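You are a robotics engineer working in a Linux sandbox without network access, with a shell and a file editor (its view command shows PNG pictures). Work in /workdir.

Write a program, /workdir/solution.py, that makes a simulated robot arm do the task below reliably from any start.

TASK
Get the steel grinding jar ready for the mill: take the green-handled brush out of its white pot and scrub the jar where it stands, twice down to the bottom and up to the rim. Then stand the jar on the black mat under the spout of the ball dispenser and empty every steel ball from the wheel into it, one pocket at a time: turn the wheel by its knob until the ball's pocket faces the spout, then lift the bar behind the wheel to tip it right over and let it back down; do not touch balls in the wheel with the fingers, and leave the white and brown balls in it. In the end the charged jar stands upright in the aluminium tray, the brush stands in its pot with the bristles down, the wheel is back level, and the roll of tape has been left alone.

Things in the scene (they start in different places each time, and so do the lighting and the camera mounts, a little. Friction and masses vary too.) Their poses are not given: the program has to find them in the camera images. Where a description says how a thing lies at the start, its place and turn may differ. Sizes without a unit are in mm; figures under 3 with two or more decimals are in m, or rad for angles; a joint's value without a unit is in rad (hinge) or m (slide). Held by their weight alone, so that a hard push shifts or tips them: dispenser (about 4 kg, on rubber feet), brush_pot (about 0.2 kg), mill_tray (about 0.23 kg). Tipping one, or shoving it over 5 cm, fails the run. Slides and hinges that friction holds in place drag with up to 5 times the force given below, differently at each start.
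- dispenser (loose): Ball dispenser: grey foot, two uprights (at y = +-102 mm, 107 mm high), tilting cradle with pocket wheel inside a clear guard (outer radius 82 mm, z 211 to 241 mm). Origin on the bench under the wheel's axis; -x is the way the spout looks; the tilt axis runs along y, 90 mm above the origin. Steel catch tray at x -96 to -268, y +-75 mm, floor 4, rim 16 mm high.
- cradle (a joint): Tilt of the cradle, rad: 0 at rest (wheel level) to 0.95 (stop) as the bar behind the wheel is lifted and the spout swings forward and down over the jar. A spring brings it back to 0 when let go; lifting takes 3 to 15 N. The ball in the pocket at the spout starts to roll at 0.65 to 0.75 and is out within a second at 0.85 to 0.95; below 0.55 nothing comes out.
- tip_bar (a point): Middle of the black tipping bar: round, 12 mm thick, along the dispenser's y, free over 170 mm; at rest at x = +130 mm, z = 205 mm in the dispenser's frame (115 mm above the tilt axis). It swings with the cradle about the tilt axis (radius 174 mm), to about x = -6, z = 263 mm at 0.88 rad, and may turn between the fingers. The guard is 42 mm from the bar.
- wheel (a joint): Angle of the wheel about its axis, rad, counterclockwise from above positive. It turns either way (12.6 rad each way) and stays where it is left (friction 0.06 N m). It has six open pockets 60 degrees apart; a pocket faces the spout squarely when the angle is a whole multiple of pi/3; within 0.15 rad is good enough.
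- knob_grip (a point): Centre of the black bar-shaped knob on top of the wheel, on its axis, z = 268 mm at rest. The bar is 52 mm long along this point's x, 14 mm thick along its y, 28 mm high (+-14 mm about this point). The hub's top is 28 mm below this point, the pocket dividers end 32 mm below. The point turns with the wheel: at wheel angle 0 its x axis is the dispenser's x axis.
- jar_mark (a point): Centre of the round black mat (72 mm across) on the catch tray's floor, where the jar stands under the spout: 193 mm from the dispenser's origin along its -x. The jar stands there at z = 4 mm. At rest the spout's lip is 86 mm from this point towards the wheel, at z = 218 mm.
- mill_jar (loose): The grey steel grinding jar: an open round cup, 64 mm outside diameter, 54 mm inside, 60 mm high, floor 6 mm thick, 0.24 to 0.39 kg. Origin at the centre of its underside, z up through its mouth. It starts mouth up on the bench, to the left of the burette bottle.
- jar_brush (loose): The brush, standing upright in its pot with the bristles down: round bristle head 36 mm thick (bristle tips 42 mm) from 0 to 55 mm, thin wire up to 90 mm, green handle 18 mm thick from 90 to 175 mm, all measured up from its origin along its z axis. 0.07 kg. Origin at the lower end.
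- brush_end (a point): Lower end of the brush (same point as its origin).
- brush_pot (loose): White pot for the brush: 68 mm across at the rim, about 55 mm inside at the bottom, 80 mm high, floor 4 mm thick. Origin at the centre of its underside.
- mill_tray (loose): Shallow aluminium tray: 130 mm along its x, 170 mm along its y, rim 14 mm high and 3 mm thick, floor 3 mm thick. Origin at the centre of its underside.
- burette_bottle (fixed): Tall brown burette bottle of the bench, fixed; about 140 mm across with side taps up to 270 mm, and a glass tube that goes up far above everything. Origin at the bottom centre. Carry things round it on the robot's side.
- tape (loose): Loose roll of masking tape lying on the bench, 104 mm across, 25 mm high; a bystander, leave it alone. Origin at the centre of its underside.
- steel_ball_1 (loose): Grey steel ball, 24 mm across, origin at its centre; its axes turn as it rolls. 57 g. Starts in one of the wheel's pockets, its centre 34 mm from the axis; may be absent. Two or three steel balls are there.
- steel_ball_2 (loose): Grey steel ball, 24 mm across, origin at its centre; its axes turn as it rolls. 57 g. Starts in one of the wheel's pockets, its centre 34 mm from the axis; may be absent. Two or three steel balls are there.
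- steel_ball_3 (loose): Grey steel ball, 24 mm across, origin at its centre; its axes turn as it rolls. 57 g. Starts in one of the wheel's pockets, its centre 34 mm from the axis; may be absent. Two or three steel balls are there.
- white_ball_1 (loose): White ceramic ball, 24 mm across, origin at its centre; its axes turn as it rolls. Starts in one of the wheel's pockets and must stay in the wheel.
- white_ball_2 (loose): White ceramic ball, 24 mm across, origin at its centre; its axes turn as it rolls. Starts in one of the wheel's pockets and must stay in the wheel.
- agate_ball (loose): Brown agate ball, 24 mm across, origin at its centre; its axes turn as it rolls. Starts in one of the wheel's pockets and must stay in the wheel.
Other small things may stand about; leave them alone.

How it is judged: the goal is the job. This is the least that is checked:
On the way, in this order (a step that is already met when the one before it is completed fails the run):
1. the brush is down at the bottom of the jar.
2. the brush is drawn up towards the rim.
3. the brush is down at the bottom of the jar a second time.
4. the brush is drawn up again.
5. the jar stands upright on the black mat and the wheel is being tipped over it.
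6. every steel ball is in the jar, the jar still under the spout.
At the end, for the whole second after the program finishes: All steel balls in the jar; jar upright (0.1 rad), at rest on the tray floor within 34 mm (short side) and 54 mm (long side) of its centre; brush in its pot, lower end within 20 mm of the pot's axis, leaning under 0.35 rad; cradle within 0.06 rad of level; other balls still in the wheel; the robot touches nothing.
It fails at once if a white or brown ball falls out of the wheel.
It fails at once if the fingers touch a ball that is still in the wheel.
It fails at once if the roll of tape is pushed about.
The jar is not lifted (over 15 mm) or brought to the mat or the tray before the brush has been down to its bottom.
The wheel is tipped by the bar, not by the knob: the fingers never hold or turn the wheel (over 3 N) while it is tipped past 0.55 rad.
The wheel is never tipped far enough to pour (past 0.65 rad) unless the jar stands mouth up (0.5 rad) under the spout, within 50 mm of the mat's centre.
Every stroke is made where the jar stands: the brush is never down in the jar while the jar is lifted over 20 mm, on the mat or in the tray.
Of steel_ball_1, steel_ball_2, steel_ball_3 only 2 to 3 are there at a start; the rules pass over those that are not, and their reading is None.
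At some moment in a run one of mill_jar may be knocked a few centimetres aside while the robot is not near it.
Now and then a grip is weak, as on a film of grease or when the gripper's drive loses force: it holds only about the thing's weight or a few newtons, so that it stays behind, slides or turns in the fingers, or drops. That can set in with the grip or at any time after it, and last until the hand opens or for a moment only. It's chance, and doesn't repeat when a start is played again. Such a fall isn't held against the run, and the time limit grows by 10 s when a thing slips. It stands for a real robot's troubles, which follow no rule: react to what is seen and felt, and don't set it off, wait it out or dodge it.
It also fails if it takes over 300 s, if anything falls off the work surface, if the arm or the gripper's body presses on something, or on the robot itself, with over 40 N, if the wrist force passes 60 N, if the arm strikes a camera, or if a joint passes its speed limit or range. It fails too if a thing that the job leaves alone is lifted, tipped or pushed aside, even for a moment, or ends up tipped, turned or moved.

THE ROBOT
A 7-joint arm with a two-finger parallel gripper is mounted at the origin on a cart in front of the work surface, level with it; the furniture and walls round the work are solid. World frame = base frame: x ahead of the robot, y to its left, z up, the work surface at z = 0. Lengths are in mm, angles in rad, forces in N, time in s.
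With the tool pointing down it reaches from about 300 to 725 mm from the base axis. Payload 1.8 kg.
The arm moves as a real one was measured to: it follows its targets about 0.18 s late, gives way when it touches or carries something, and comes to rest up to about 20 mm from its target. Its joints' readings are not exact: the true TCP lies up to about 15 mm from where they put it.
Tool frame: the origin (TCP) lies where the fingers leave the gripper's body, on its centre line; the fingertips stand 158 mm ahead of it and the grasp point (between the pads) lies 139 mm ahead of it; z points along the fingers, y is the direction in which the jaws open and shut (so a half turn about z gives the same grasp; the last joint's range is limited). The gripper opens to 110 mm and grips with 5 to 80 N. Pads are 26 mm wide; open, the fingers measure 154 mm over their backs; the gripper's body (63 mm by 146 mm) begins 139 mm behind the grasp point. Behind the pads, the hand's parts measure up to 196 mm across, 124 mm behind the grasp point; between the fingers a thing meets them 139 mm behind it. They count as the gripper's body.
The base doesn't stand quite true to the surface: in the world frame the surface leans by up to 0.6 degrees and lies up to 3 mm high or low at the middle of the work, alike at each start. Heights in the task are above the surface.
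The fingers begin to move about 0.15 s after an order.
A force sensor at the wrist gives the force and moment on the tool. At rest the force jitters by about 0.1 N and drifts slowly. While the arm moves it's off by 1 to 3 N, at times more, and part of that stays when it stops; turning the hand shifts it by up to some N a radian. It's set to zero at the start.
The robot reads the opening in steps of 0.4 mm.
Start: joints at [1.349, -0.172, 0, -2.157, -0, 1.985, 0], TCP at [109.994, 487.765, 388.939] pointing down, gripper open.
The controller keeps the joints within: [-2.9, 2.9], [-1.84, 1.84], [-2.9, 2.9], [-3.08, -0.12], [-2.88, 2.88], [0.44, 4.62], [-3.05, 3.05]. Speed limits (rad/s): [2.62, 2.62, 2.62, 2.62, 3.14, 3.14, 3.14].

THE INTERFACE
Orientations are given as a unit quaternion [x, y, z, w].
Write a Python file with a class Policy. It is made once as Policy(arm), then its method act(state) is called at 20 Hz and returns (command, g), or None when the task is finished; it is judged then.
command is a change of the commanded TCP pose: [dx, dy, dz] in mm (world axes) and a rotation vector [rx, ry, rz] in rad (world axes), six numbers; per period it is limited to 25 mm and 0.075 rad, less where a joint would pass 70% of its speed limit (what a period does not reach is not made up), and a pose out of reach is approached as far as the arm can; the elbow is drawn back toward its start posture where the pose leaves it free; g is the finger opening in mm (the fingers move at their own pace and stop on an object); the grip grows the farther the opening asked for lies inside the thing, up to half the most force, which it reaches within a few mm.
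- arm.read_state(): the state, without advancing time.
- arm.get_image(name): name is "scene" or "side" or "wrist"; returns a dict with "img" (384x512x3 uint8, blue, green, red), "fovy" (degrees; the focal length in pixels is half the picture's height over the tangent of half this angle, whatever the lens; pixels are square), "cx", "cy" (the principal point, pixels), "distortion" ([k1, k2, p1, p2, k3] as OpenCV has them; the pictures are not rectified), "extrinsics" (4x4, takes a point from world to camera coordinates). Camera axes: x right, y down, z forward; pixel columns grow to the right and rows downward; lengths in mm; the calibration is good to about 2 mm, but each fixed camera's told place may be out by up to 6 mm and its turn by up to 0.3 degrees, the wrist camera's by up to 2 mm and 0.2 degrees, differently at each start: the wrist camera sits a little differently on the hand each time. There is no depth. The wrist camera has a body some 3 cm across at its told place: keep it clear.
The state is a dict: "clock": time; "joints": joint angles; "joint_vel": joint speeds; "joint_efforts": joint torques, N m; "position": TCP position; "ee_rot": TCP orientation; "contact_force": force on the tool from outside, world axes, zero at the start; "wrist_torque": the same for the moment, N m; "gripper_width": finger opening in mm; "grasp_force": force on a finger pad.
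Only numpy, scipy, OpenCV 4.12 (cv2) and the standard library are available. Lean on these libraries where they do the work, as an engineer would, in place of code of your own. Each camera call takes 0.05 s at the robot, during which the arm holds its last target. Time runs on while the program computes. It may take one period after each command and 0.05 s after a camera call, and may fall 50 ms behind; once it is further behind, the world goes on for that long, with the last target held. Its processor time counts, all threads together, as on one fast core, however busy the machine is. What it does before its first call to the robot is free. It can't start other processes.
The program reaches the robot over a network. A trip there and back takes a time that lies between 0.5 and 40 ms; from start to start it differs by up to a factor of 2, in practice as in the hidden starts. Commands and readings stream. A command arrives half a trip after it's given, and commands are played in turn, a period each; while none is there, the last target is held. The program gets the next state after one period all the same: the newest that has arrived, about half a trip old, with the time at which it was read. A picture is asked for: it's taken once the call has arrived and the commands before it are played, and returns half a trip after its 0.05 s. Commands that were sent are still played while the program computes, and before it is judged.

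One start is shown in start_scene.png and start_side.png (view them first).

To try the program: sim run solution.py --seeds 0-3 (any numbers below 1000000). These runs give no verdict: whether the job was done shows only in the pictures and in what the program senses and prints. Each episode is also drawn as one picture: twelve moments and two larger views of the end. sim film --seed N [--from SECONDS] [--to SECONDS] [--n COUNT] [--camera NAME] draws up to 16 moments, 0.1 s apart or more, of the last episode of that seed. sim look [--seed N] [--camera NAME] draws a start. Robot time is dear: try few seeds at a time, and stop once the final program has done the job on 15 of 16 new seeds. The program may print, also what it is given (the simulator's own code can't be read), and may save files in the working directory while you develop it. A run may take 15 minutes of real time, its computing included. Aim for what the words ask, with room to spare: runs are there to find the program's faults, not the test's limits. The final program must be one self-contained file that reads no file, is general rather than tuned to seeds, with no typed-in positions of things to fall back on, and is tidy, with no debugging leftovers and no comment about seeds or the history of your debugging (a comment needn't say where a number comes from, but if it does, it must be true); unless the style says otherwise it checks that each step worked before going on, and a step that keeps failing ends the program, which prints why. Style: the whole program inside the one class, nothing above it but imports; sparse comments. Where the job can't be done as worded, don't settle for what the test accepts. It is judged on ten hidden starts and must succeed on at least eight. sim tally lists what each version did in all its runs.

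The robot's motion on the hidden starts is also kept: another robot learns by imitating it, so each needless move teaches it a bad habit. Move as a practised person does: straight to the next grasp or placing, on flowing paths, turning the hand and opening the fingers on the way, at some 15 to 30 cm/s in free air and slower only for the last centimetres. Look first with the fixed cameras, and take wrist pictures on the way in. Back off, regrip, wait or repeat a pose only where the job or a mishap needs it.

```bash
cd /workdir; ls -la; sim --help; nproc; python3 -V
```

View /workdir/start_scene.png

View /workdir/start_side.png

```text
total 664
drwxr-xr-x  3 agent agent   4096 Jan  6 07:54 .
drwxr-xr-x 23 root  root    4096 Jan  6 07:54 ..
drwxr-xr-x  2 agent agent   4096 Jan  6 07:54 pics
-rw-r--r--  1 agent agent 354519 Jan  1  1970 start_scene.png
-rw-r--r--  1 agent agent 310652 Jan  1  1970 start_side.png
usage: sim [-h] {run,look,film,tally} ...

positional arguments:
  {run,look,film,tally}

options:
  -h, --help            show this help message and exit
4
Python 3.13.15
```

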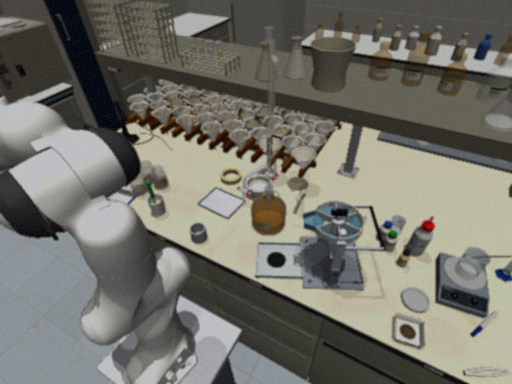

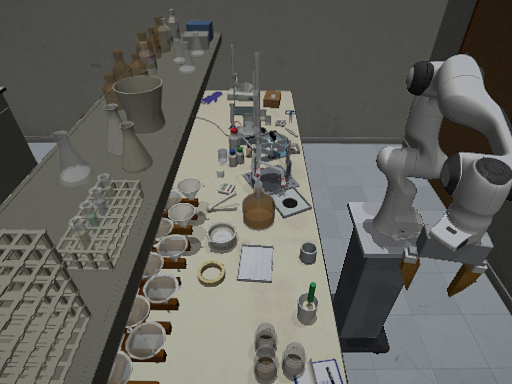

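```bash
cd /workdir; sim run --help; sim look --help; sim film --help; sim tally --help; ls pics; python3 -c "import cv2,scipy,numpy;print(cv2.__version__,scipy.__version__,numpy.__version__)"; pip list 2>/dev/null
```

```text
usage: sim run [-h] [--seeds SEEDS] [--film] program

positional arguments:
  program

options:
  -h, --help     show this help message and exit
  --seeds SEEDS
  --film
usage: sim look [-h] [--seed SEED] [--camera CAMERA]

options:
  -h, --help       show this help message and exit
  --seed SEED
  --camera CAMERA
usage: sim film [-h] [--seed SEED] [--from START] [--to STOP] [--n N]
                [--camera CAMERA]

options:
  -h, --help       show this help message and exit
  --seed SEED
  --from START
  --to STOP
  --n N
  --camera CAMERA
usage: sim tally [-h] [program]

positional arguments:
  program

options:
  -h, --help  show this help message and exit
4.12.0 1.16.1 2.3.5
```

```bash
cd /workdir; mkdir -p d; cat > probe0.py <<'E'
import numpy as np, cv2, pickle, time, os, glob
class Policy:
    def __init__(s, arm):
        s.arm=arm
        st=arm.read_state()
        ims={n:arm.get_image(n) for n in ("scene","side","wrist")}
        k=len(glob.glob('d/start_*.pkl'))
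        tag=str(int(time.time()*1000)%100000000)+'_'+str(os.getpid())
        pickle.dump((st,ims),open(f'd/start_{tag}.pkl','wb'))
        print(tag, st)
        for n,i in ims.items():
            print(n,{k:np.round(v,3).tolist() for k,v in i.items() if k!='img'})
    def act(s,state):
        return None
E
sim run probe0.py --seeds 0-3; ls d pics; sim look --seed 0 --camera wrist
```

```text
seed 0: ran (1.45 s)
  peaks (forces smoothed over 0.04 s; joint_speed as a share of its limit): {'wrist_N': 0.05, 'joint_speed': 0.0}
  printed:
    22155546_903 {'clock': 0.0, 'joints': array([ 1.34899740e+00, -1.62576934e-01,  5.00413389e-06, -2.15649718e+00,
            7.95018989e-07,  1.98544715e+00,  4.82253926e-06]), 'joint_vel': array([-0.00221103, -0.00059108, -0.00142306,  0.00016163,  0.00107137,
            0.00276169,  0.00016302]), 'joint_efforts': array([ -0.17280378, -28.57839309,  -0.36646417,  25.90338969,
             0.74032513,   2.82894144,  -0.03099403]), 'position': array([110.13444113, 488.39337145, 384.4976627 ]), 'ee_rot': array([ 0.78101317,  0.62450018, -0.00330878,  0.00264579]), 'contact_force': array([0., 0., 0.]), 'wrist_torque': array([-0.00440378, -0.00284853, -0.00662398]), 'grasp_force': 0.0, 'gripper_width': 110.376}
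    scene {'fovy': 64.256, 'cx': 260.103, 'cy': 191.31, 'distortion': [-0.005, 0.0, 0.0, 0.0, 0.0], 'extrinsics': [[0.465, -0.885, -0.027, -280.985], [-0.624, -0.306, -0.719, 458.331], [0.628, 0.352, -0.694, 920.379], [0.0, 0.0, 0.0, 1.0]]}
    side {'fovy': 61.566, 'cx': 256.708, 'cy': 191.709, 'distortion': [-0.027, 0.0, 0.0, 0.0, 0.0], 'extrinsics': [[-1.0, 0.029, -0.004, 564.183], [0.021, 0.63, -0.776, 139.593], [-0.02, -0.776, -0.63, 1424.739], [0.0, 0.0, 0.0, 1.0]]}
    wrist {'fovy': 48.749, 'cx': 254.411, 'cy': 192.763, 'distortion': [-0.135, 0.0, 0.0, 0.0, 0.0], 'extrinsics': [[0.976, -0.22, -0.001, -4.868], [-0.214, -0.952, 0.221, 458.942], [-0.049, -0.215, -0.975, 562.522], [0.0, 0.0, 0.0, 1.0]]}
seed 1: ran (1.45 s)
  peaks (forces smoothed over 0.04 s; joint_speed as a share of its limit): {'wrist_N': 0.05, 'joint_speed': 0.0}
  printed:
    22155618_905 {'clock': 0.0, 'joints': array([ 1.34900052e+00, -1.62574078e-01,  6.58120143e-07, -2.15650028e+00,
            1.67534689e-06,  1.98545539e+00, -1.33713535e-06]), 'joint_vel': array([-0.00191429,  0.00016255,  0.00244855,  0.00191716,  0.0013261 ,
            0.00122135,  0.0007444 ]), 'joint_efforts': array([ -0.17050043, -28.56125397,  -0.35822477,  25.9237919 ,
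             0.75559244,   2.83552406,  -0.03126238]), 'position': array([110.13512212, 488.3941143 , 384.49548573]), 'ee_rot': array([ 0.78101173,  0.624502  , -0.00330837,  0.00264447]), 'contact_force': array([0., 0., 0.]), 'wrist_torque': array([ 0.00653661, -0.01495546,  0.00442472]), 'grasp_force': 0.0, 'gripper_width': 110.376}
    scene {'fovy': 64.256, 'cx': 260.103, 'cy': 191.31, 'distortion': [-0.005, 0.0, 0.0, 0.0, 0.0], 'extrinsics': [[0.481, -0.877, -0.006, -286.788], [-0.604, -0.326, -0.727, 477.806], [0.635, 0.353, -0.687, 899.997], [0.0, 0.0, 0.0, 1.0]]}
    side {'fovy': 61.566, 'cx': 256.708, 'cy': 191.709, 'distortion': [-0.027, 0.0, 0.0, 0.0, 0.0], 'extrinsics': [[-0.999, 0.045, -0.0, 561.431], [0.029, 0.64, -0.768, 130.907], [-0.034, -0.767, -0.64, 1453.856], [0.0, 0.0, 0.0, 1.0]]}
    wrist {'fovy': 48.749, 'cx': 254.411, 'cy': 192.763, 'distortion': [-0.135, 0.0, 0.0, 0.0, 0.0], 'extrinsics': [[0.976, -0.22, -0.001, -4.868], [-0.214, -0.952, 0.221, 458.941], [-0.049, -0.215, -0.975, 562.522], [0.0, 0.0, 0.0, 1.0]]}
seed 2: ran (1.45 s)
  peaks (forces smoothed over 0.04 s; joint_speed as a share of its limit): {'wrist_N': 0.05, 'joint_speed': 0.0}
  printed:
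    22155642_907 {'clock': 0.0, 'joints': array([ 1.34900471e+00, -1.62573971e-01,  2.66242427e-06, -2.15649747e+00,
           -1.71515682e-06,  1.98545789e+00,  7.39719113e-07]), 'joint_vel': array([ 0.00108324,  0.00097221,  0.00147366, -0.00131778,  0.00107559,
            0.00018592,  0.00011711]), 'joint_efforts': array([ -0.17311298, -28.57698574,  -0.38384055,  25.90320274,
             0.74502057,   2.83010465,  -0.04953271]), 'position': array([110.13282628, 488.39591654, 384.49697075]), 'ee_rot': array([ 0.78101003,  0.62450414, -0.00330525,  0.0026442 ]), 'contact_force': array([0., 0., 0.]), 'wrist_torque': array([ 0.00164622,  0.00858845, -0.00467759]), 'grasp_force': 0.0, 'gripper_width': 110.376}
    scene {'fovy': 64.256, 'cx': 260.103, 'cy': 191.31, 'distortion': [-0.005, 0.0, 0.0, 0.0, 0.0], 'extrinsics': [[0.483, -0.876, -0.001, -297.24], [-0.608, -0.334, -0.72, 452.693], [0.63, 0.348, -0.694, 928.03], [0.0, 0.0, 0.0, 1.0]]}
    side {'fovy': 61.566, 'cx': 256.708, 'cy': 191.709, 'distortion': [-0.027, 0.0, 0.0, 0.0, 0.0], 'extrinsics': [[-0.999, 0.035, -0.013, 590.42], [0.033, 0.645, -0.764, 117.886], [-0.018, -0.764, -0.645, 1438.534], [0.0, 0.0, 0.0, 1.0]]}
    wrist {'fovy': 48.749, 'cx': 254.411, 'cy': 192.763, 'distortion': [-0.135, 0.0, 0.0, 0.0, 0.0], 'extrinsics': [[0.976, -0.22, -0.001, -4.868], [-0.214, -0.952, 0.221, 458.941], [-0.049, -0.215, -0.975, 562.522], [0.0, 0.0, 0.0, 1.0]]}
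seed 3: ran (1.45 s)
  peaks (forces smoothed over 0.04 s; joint_speed as a share of its limit): {'wrist_N': 0.05, 'joint_speed': 0.0}
  printed:
    22155500_908 {'clock': 0.0, 'joints': array([ 1.34900169e+00, -1.62574532e-01, -4.50158080e-07, -2.15649782e+00,
            5.86961057e-06,  1.98545375e+00,  1.72238994e-06]), 'joint_vel': array([ 2.39840654e-05,  1.37270942e-03, -1.42912954e-04, -8.45299462e-04,
            9.24418197e-05, -1.55370715e-03, -1.47519769e-04]), 'joint_efforts': array([-1.55712299e-01, -2.85696667e+01, -3.74892400e-01,  2.58875504e+01,
            7.44574988e-01,  2.84005263e+00, -2.76853753e-02]), 'position': array([110.13459822, 488.39457597, 384.49672708]), 'ee_rot': array([ 0.78101319,  0.62450017, -0.00330912,  0.00264252]), 'contact_force': array([0., 0., 0.]), 'wrist_torque': array([-0.0043504 , -0.00604784, -0.00924819]), 'grasp_force': 0.0, 'gripper_width': 110.376}
    scene {'fovy': 64.256, 'cx': 260.103, 'cy': 191.31, 'distortion': [-0.005, 0.0, 0.0, 0.0, 0.0], 'extrinsics': [[0.515, -0.857, 0.018, -297.4], [-0.585, -0.367, -0.724, 459.2], [0.627, 0.362, -0.69, 922.132], [0.0, 0.0, 0.0, 1.0]]}
    side {'fovy': 61.566, 'cx': 256.708, 'cy': 191.709, 'distortion': [-0.027, 0.0, 0.0, 0.0, 0.0], 'extrinsics': [[-1.0, -0.009, 0.026, 570.734], [-0.025, 0.649, -0.761, 144.984], [-0.01, -0.761, -0.649, 1430.386], [0.0, 0.0, 0.0, 1.0]]}
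    wrist {'fovy': 48.749, 'cx': 254.411, 'cy': 192.763, 'distortion': [-0.135, 0.0, 0.0, 0.0, 0.0], 'extrinsics': [[0.976, -0.22, -0.001, -4.868], [-0.214, -0.952, 0.221, 458.941], [-0.049, -0.215, -0.975, 562.522], [0.0, 0.0, 0.0, 1.0]]}
4 run
d:
start_22155500_908.pkl
start_22155546_903.pkl
start_22155618_905.pkl
start_22155642_907.pkl

pics:
picture: /workdir/pics/look_1.png
```

```bash
cd /workdir; rm d/*; sim run probe0.py --seeds 0-23 > p0.log; python3 - <<'E'
import re,os
t=open('p0.log').read()
for m in re.finditer(r'seed (\d+): ran.*?printed:\s+(\S+)',t,re.S):
    os.rename(f'd/start_{m[2]}.pkl',f'd/s{m[1]}.pkl')
E
ls d; cat > v.py <<'E'
import pickle,cv2,numpy as np
def L(s): return pickle.load(open(f'd/s{s}.pkl','rb'))
if __name__=='__main__':
    for n,(x0,x1,y0,y1) in dict(scene=(110,420,130,330),side=(170,370,100,384)).items():
        t=[cv2.resize(L(s)[1][n]['img'][y0:y1,x0:x1],None,fx=3 if n=='scene' else 2.5,fy=3 if n=='scene' else 2.5,interpolation=cv2.INTER_CUBIC) for s in range(8)]
        if n=='scene': im=np.vstack([np.hstack(t[i:i+2]) for i in (0,2,4)])
        else: im=np.vstack([np.hstack(t[:4]),np.hstack(t[4:])])
        cv2.imwrite(f'm_{n}.png',im)
E
python3 v.py
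```

View /workdir/m_scene.png

View /workdir/m_side.png

View /workdir/pics/look_1.png

```text
s0.pkl
s1.pkl
s10.pkl
s11.pkl
s12.pkl
s13.pkl
s14.pkl
s15.pkl
s16.pkl
s17.pkl
s18.pkl
s19.pkl
s2.pkl
s20.pkl
s21.pkl
s22.pkl
s23.pkl
s3.pkl
s4.pkl
s5.pkl
s6.pkl
s7.pkl
s8.pkl
s9.pkl
```

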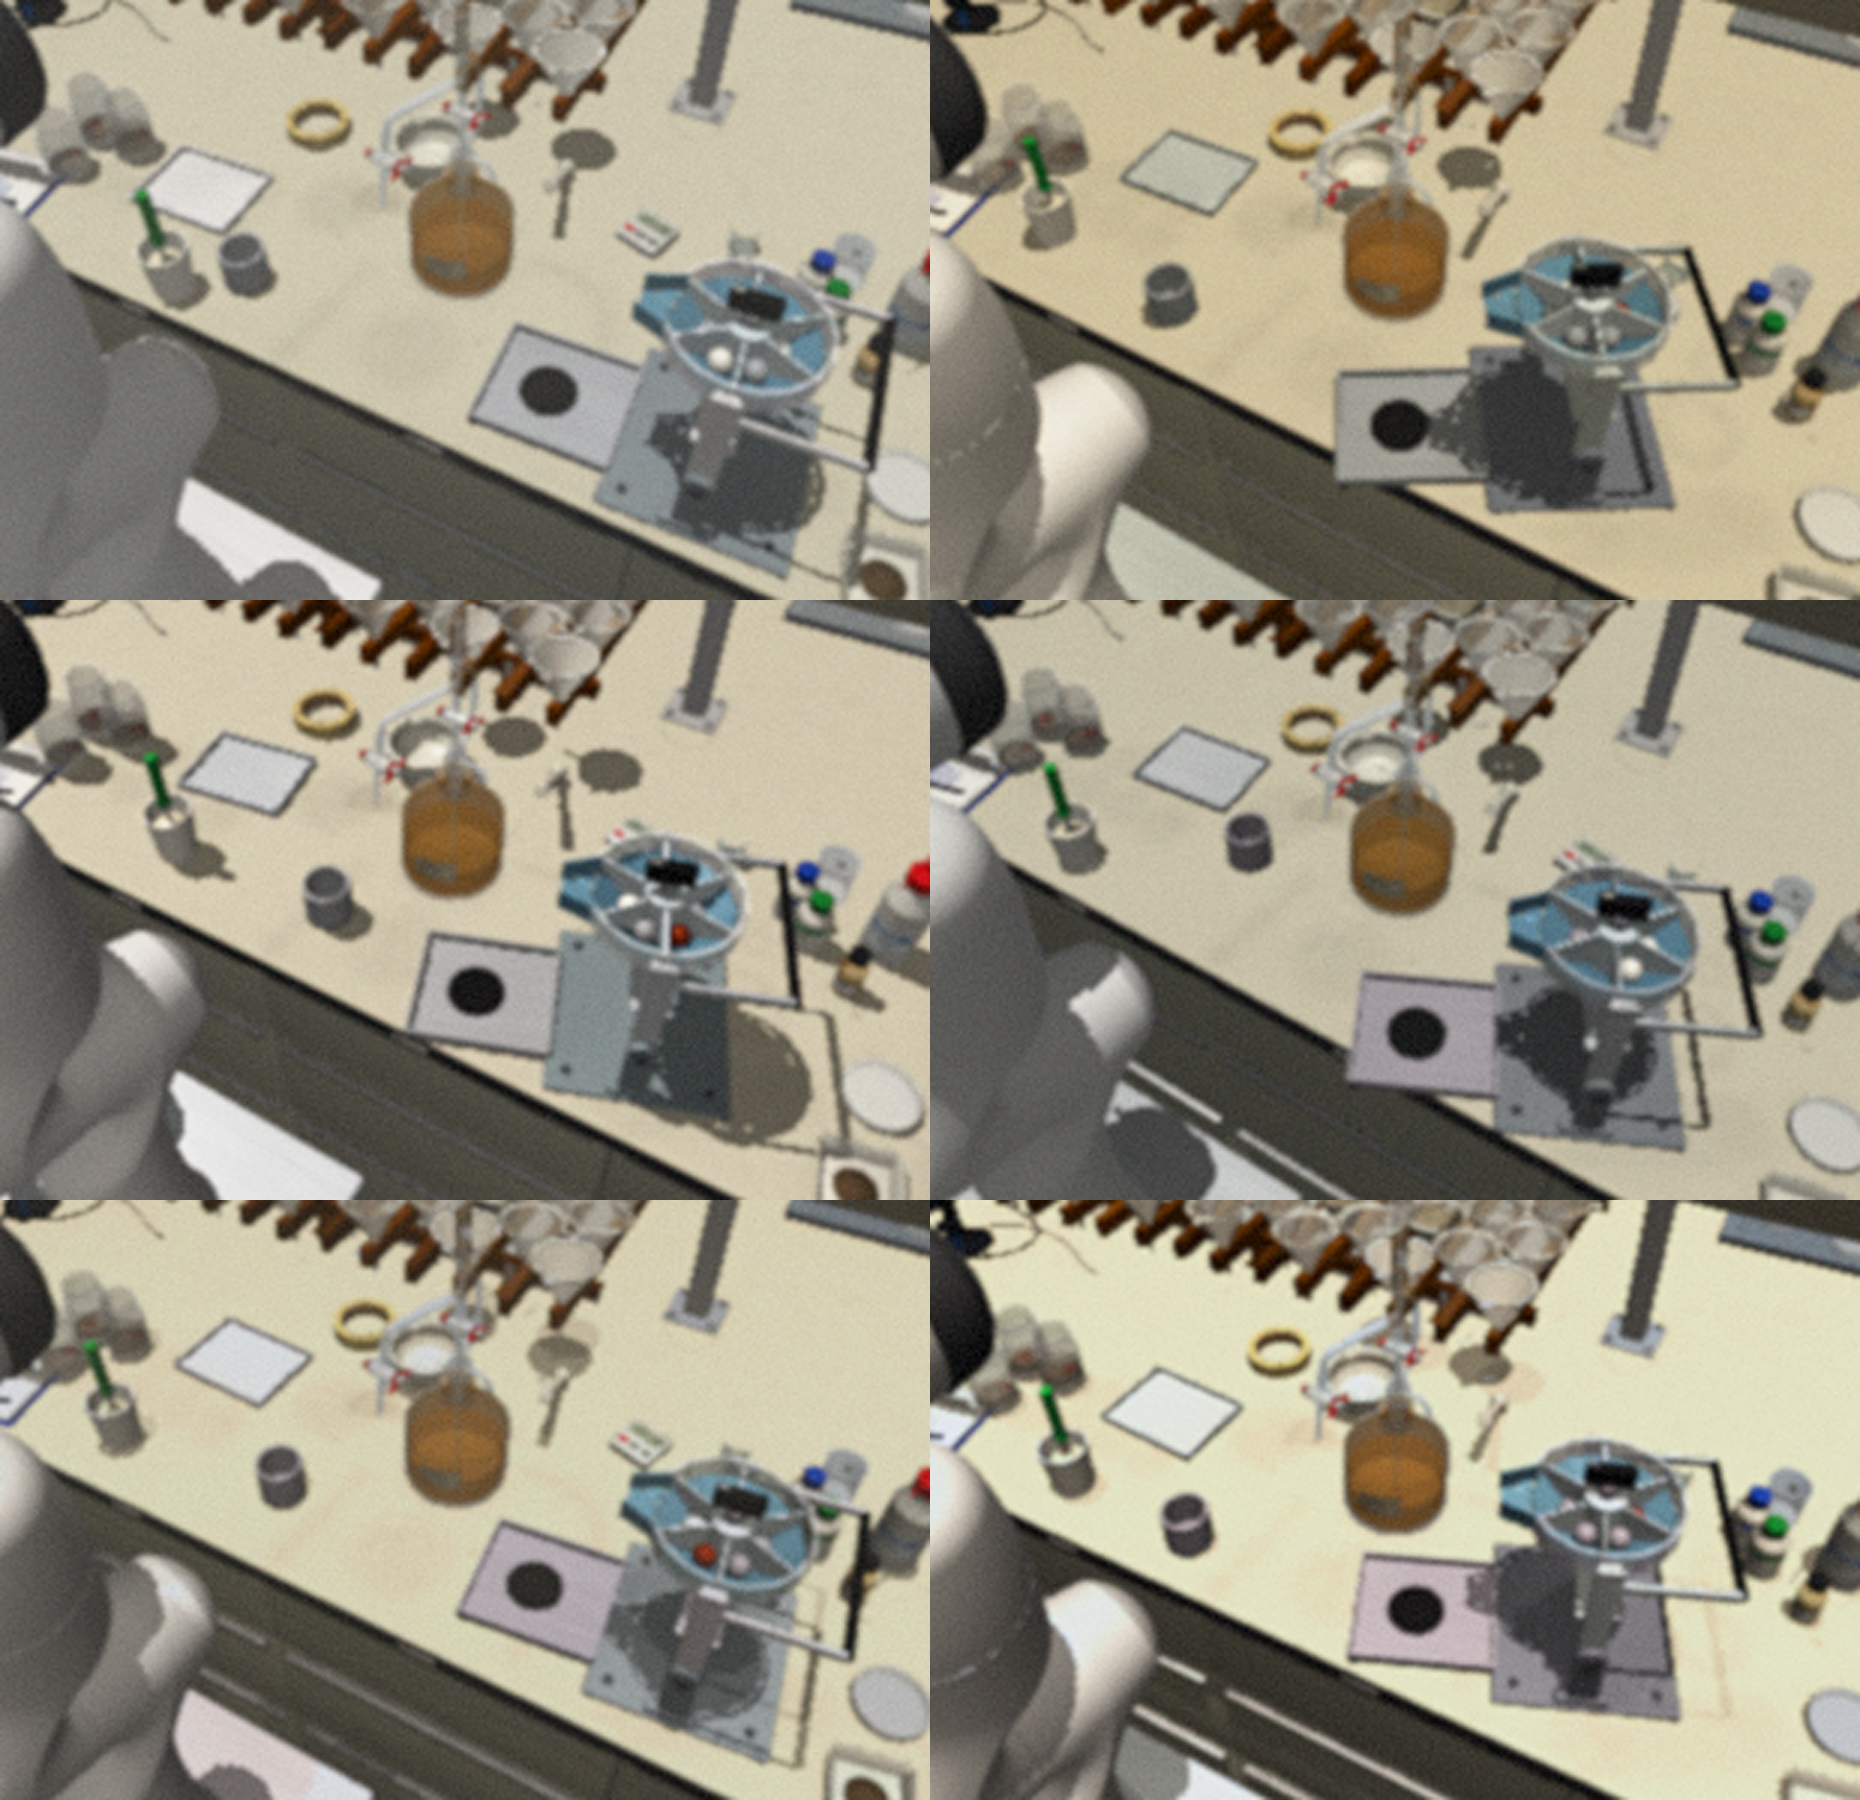

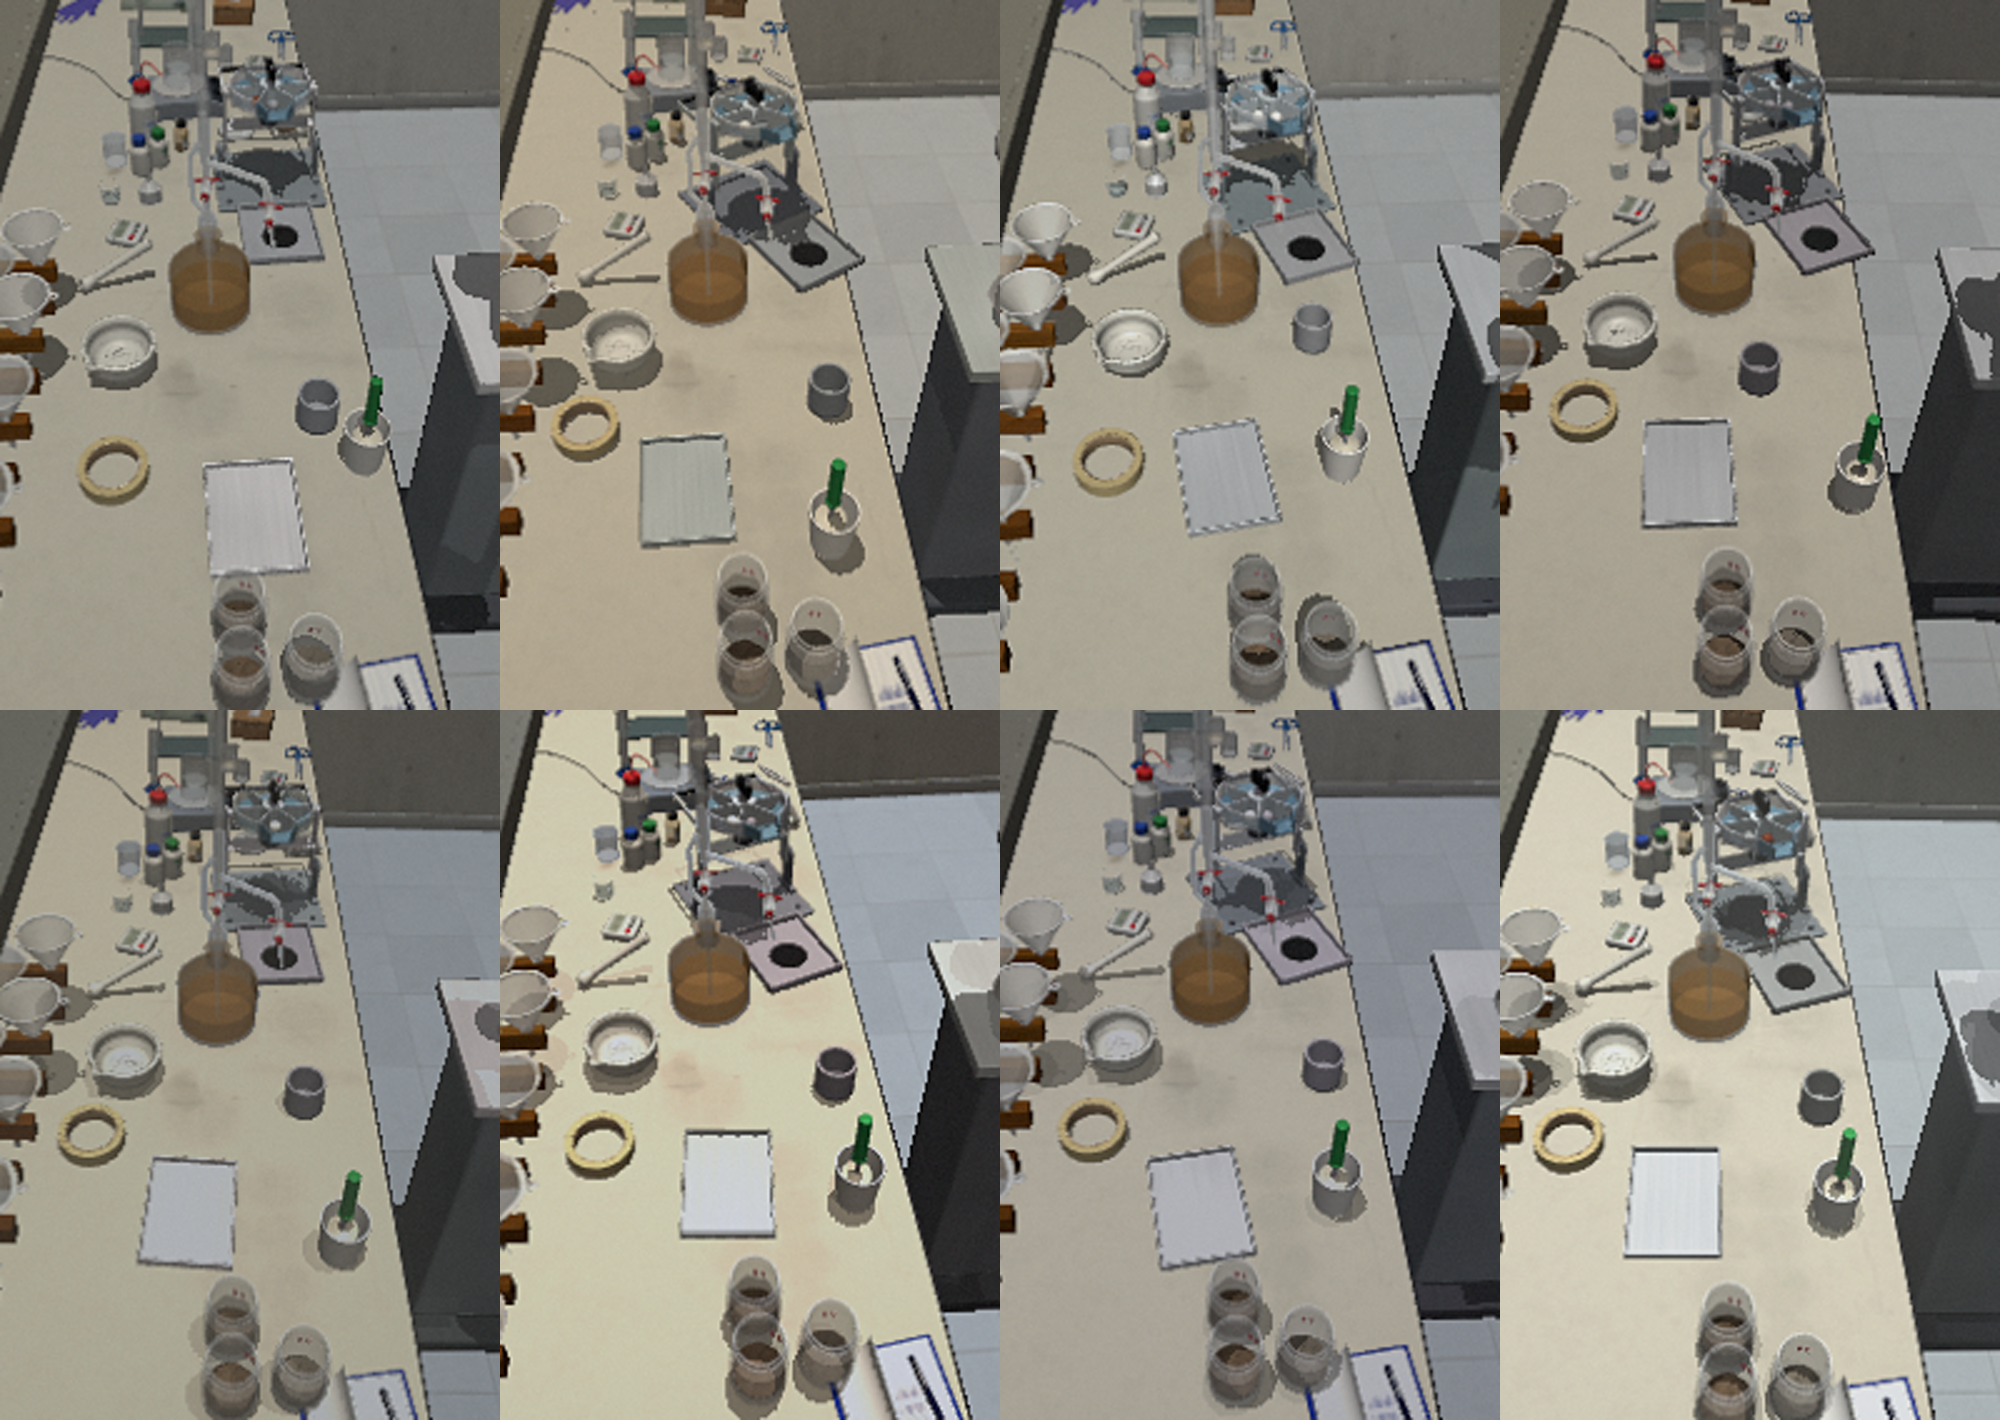

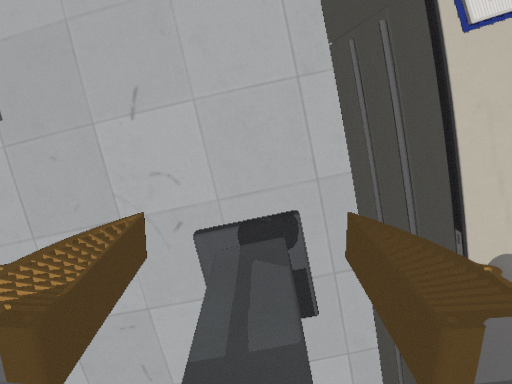

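```bash
cd /workdir; cat >> v.py <<'E'
from scipy.spatial.transform import Rotation as R
def K(c):
    f=192/np.tan(np.radians(c['fovy'])/2); return np.array([[f,0,c['cx']],[0,f,c['cy']],[0,0,1]])
def proj(c,P):
    E=np.array(c['extrinsics']);P=np.asarray(P,float);p=P@E[:3,:3].T+E[:3,3];x=p[...,:2]/p[...,2:]
    k=c['distortion'][0];x=x*(1+k*(x**2).sum(-1,keepdims=True));k=K(c);return x*k[0,0]+k[:2,2]
def ray(c,uv):
    E=np.array(c['extrinsics']);x=cv2.undistortPoints(np.array(uv,float).reshape(-1,1,2),K(c),np.array(c['distortion'],float)).reshape(-1,2)
    d=np.c_[x,np.ones(len(x))]@E[:3,:3];return -E[:3,:3].T@E[:3,3],d
def onz(c,uv,z):
    o,d=ray(c,uv);return o+d*((z-o[2])/d[:,2:])
def top(c,z,x0=200,x1=800,y0=-600,y1=600,s=1):
    X,Y=np.meshgrid(np.arange(x1,x0,-s),np.arange(y1,y0,-s),indexing='ij')
    uv=proj(c,np.stack([X,Y,X*0+z],-1)).astype(np.float32);return cv2.remap(c['img'],uv[...,0],uv[...,1],cv2.INTER_CUBIC)
E
python3 - <<'E'
from v import *
np.set_printoptions(precision=3,suppress=True)
for s in (0,1,5):
    st,im=L(s)
    T=np.eye(4);T[:3,:3]=R.from_quat(st['ee_rot']).as_matrix();T[:3,3]=st['position']
    print(np.linalg.inv(T)@np.linalg.inv(im['wrist']['extrinsics']))
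    for n in ('scene','side'): print(np.linalg.inv(im[n]['extrinsics'])[:3,3], im[n]['distortion'])
print(T)
o=[]
for n in ('scene','side'):
    t=top(L(1)[1][n],0)
    for x in range(200,800,100): cv2.line(t,(0,800-x),(1200,800-x),(0,0,255),1); cv2.putText(t,str(x),(0,800-x),0,.5,(255,0,0))
    for y in range(-600,600,100): cv2.line(t,(600-y,0),(600-y,600),(0,0,255),1); cv2.putText(t,str(y),(600-y,15),0,.5,(255,0,0))
    o.append(t)
cv2.imwrite('t.png',np.vstack(o))
o=[top(L(s)[1]['scene'],0,s=2.5) for s in range(24)]
cv2.imwrite('t2.png',np.vstack([np.hstack(o[i:i+4]) for i in range(0,24,4)]))
E
```

View /workdir/t.png

View /workdir/t2.png

```text
[[  0.     -0.977  -0.212  70.494]
 [  1.      0.001  -0.001   5.151]
 [  0.001  -0.212   0.977 -63.571]
 [  0.      0.      0.      1.   ]]
[-161.164 -431.907  961.041] [-0.005  0.     0.     0.     0.   ]
[ 589.369 1001.751 1008.37 ] [-0.027  0.     0.     0.     0.   ]
[[  0.     -0.977  -0.212  70.493]
 [  1.      0.001  -0.001   5.151]
 [  0.001  -0.212   0.977 -63.574]
 [  0.      0.      0.      1.   ]]
[-144.977 -413.52   963.599] [-0.005  0.     0.     0.     0.   ]
[ 607.092 1006.759 1031.462] [-0.027  0.     0.     0.     0.   ]
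[[  0.     -0.977  -0.212  70.494]
 [  1.      0.001  -0.001   5.152]
 [  0.001  -0.212   0.977 -63.574]
 [  0.      0.      0.      1.   ]]
[-154.254 -404.246  962.246] [-0.005  0.     0.     0.     0.   ]
[ 617.961  996.555 1017.283] [-0.027  0.     0.     0.     0.   ]
[[  0.22    0.976  -0.002 110.134]
 [  0.975  -0.22   -0.008 488.392]
 [ -0.008  -0.     -1.    384.495]
 [  0.      0.      0.      1.   ]]
```

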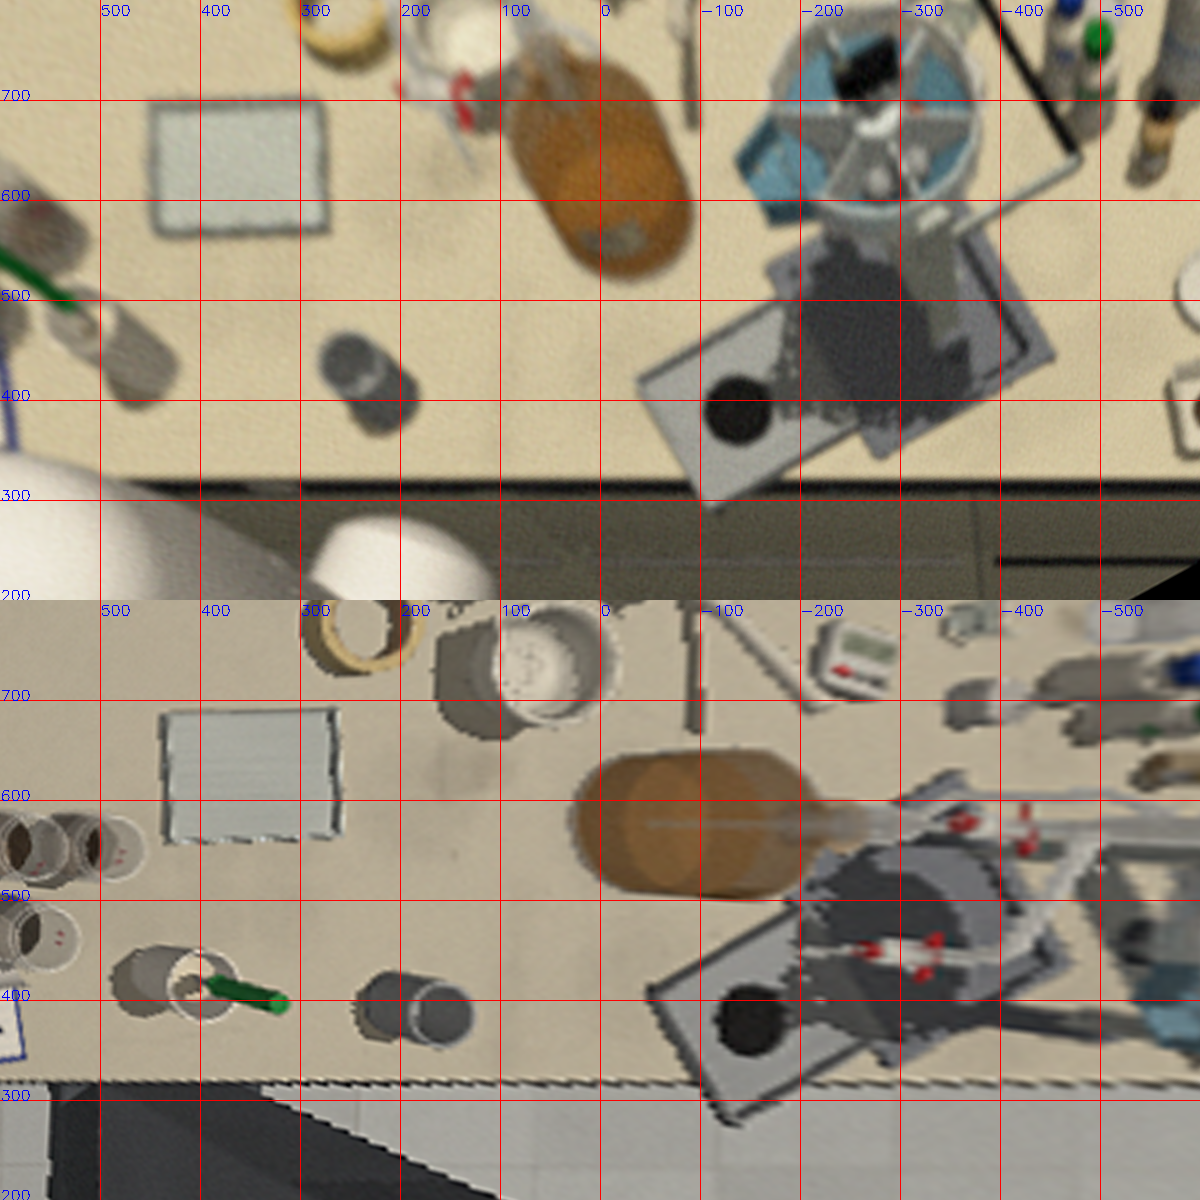

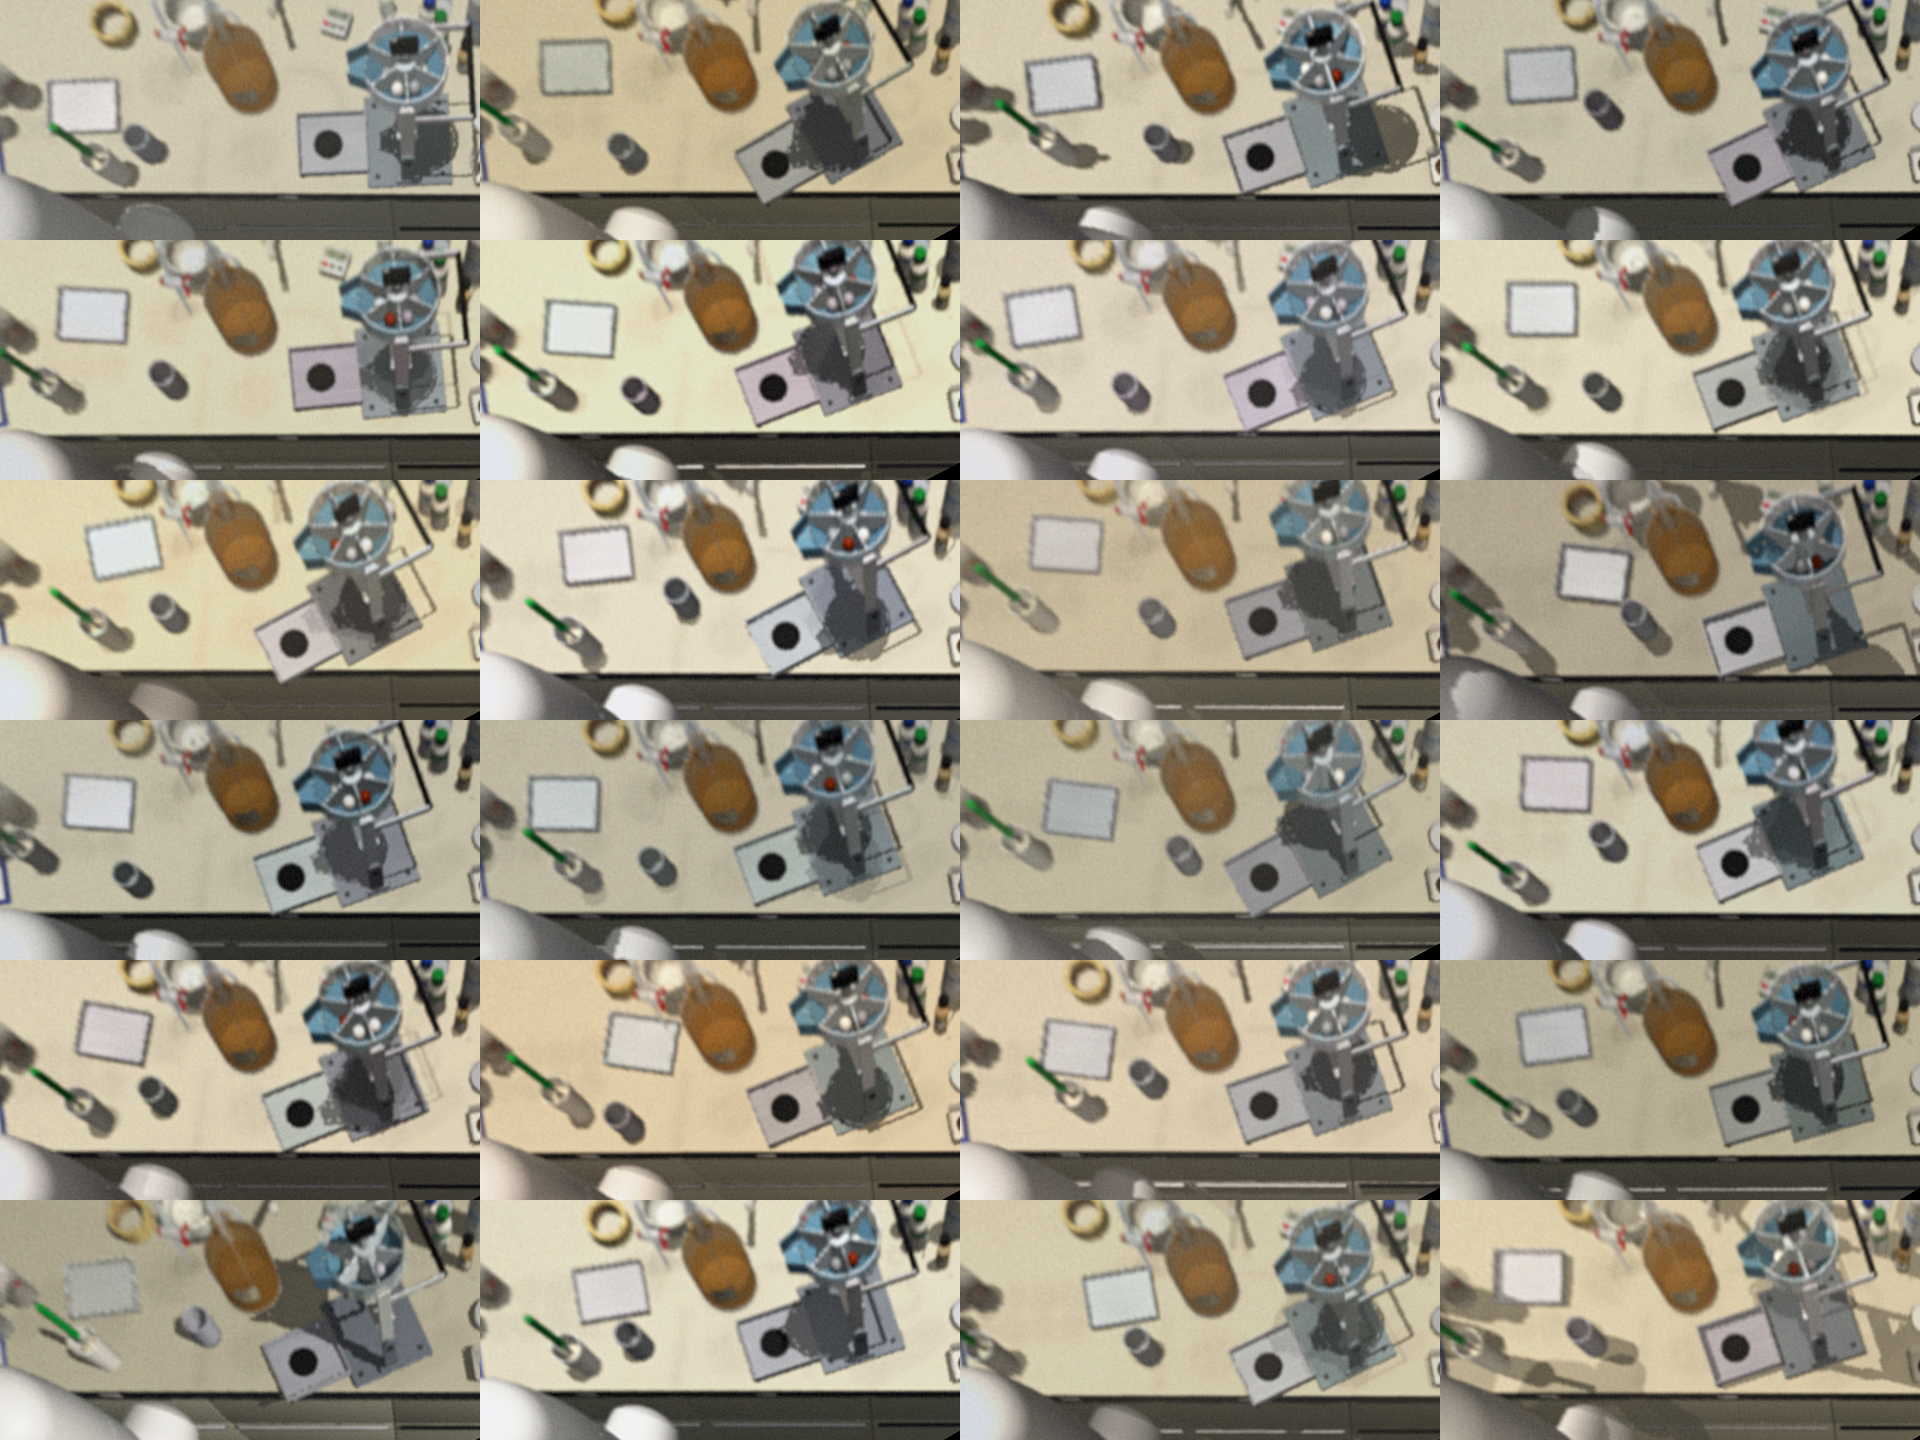

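```bash
cd /workdir; python3 - <<'E'
from v import *
st,im=L(5)
a=cv2.resize(im['scene']['img'][110:302,200:400],None,fx=5,fy=5,interpolation=cv2.INTER_CUBIC)
b=cv2.resize(im['side']['img'][80:272,190:350],None,fx=5,fy=5,interpolation=cv2.INTER_CUBIC)
cv2.imwrite('t.png',np.hstack([a,b]))
E
```

View /workdir/t.png

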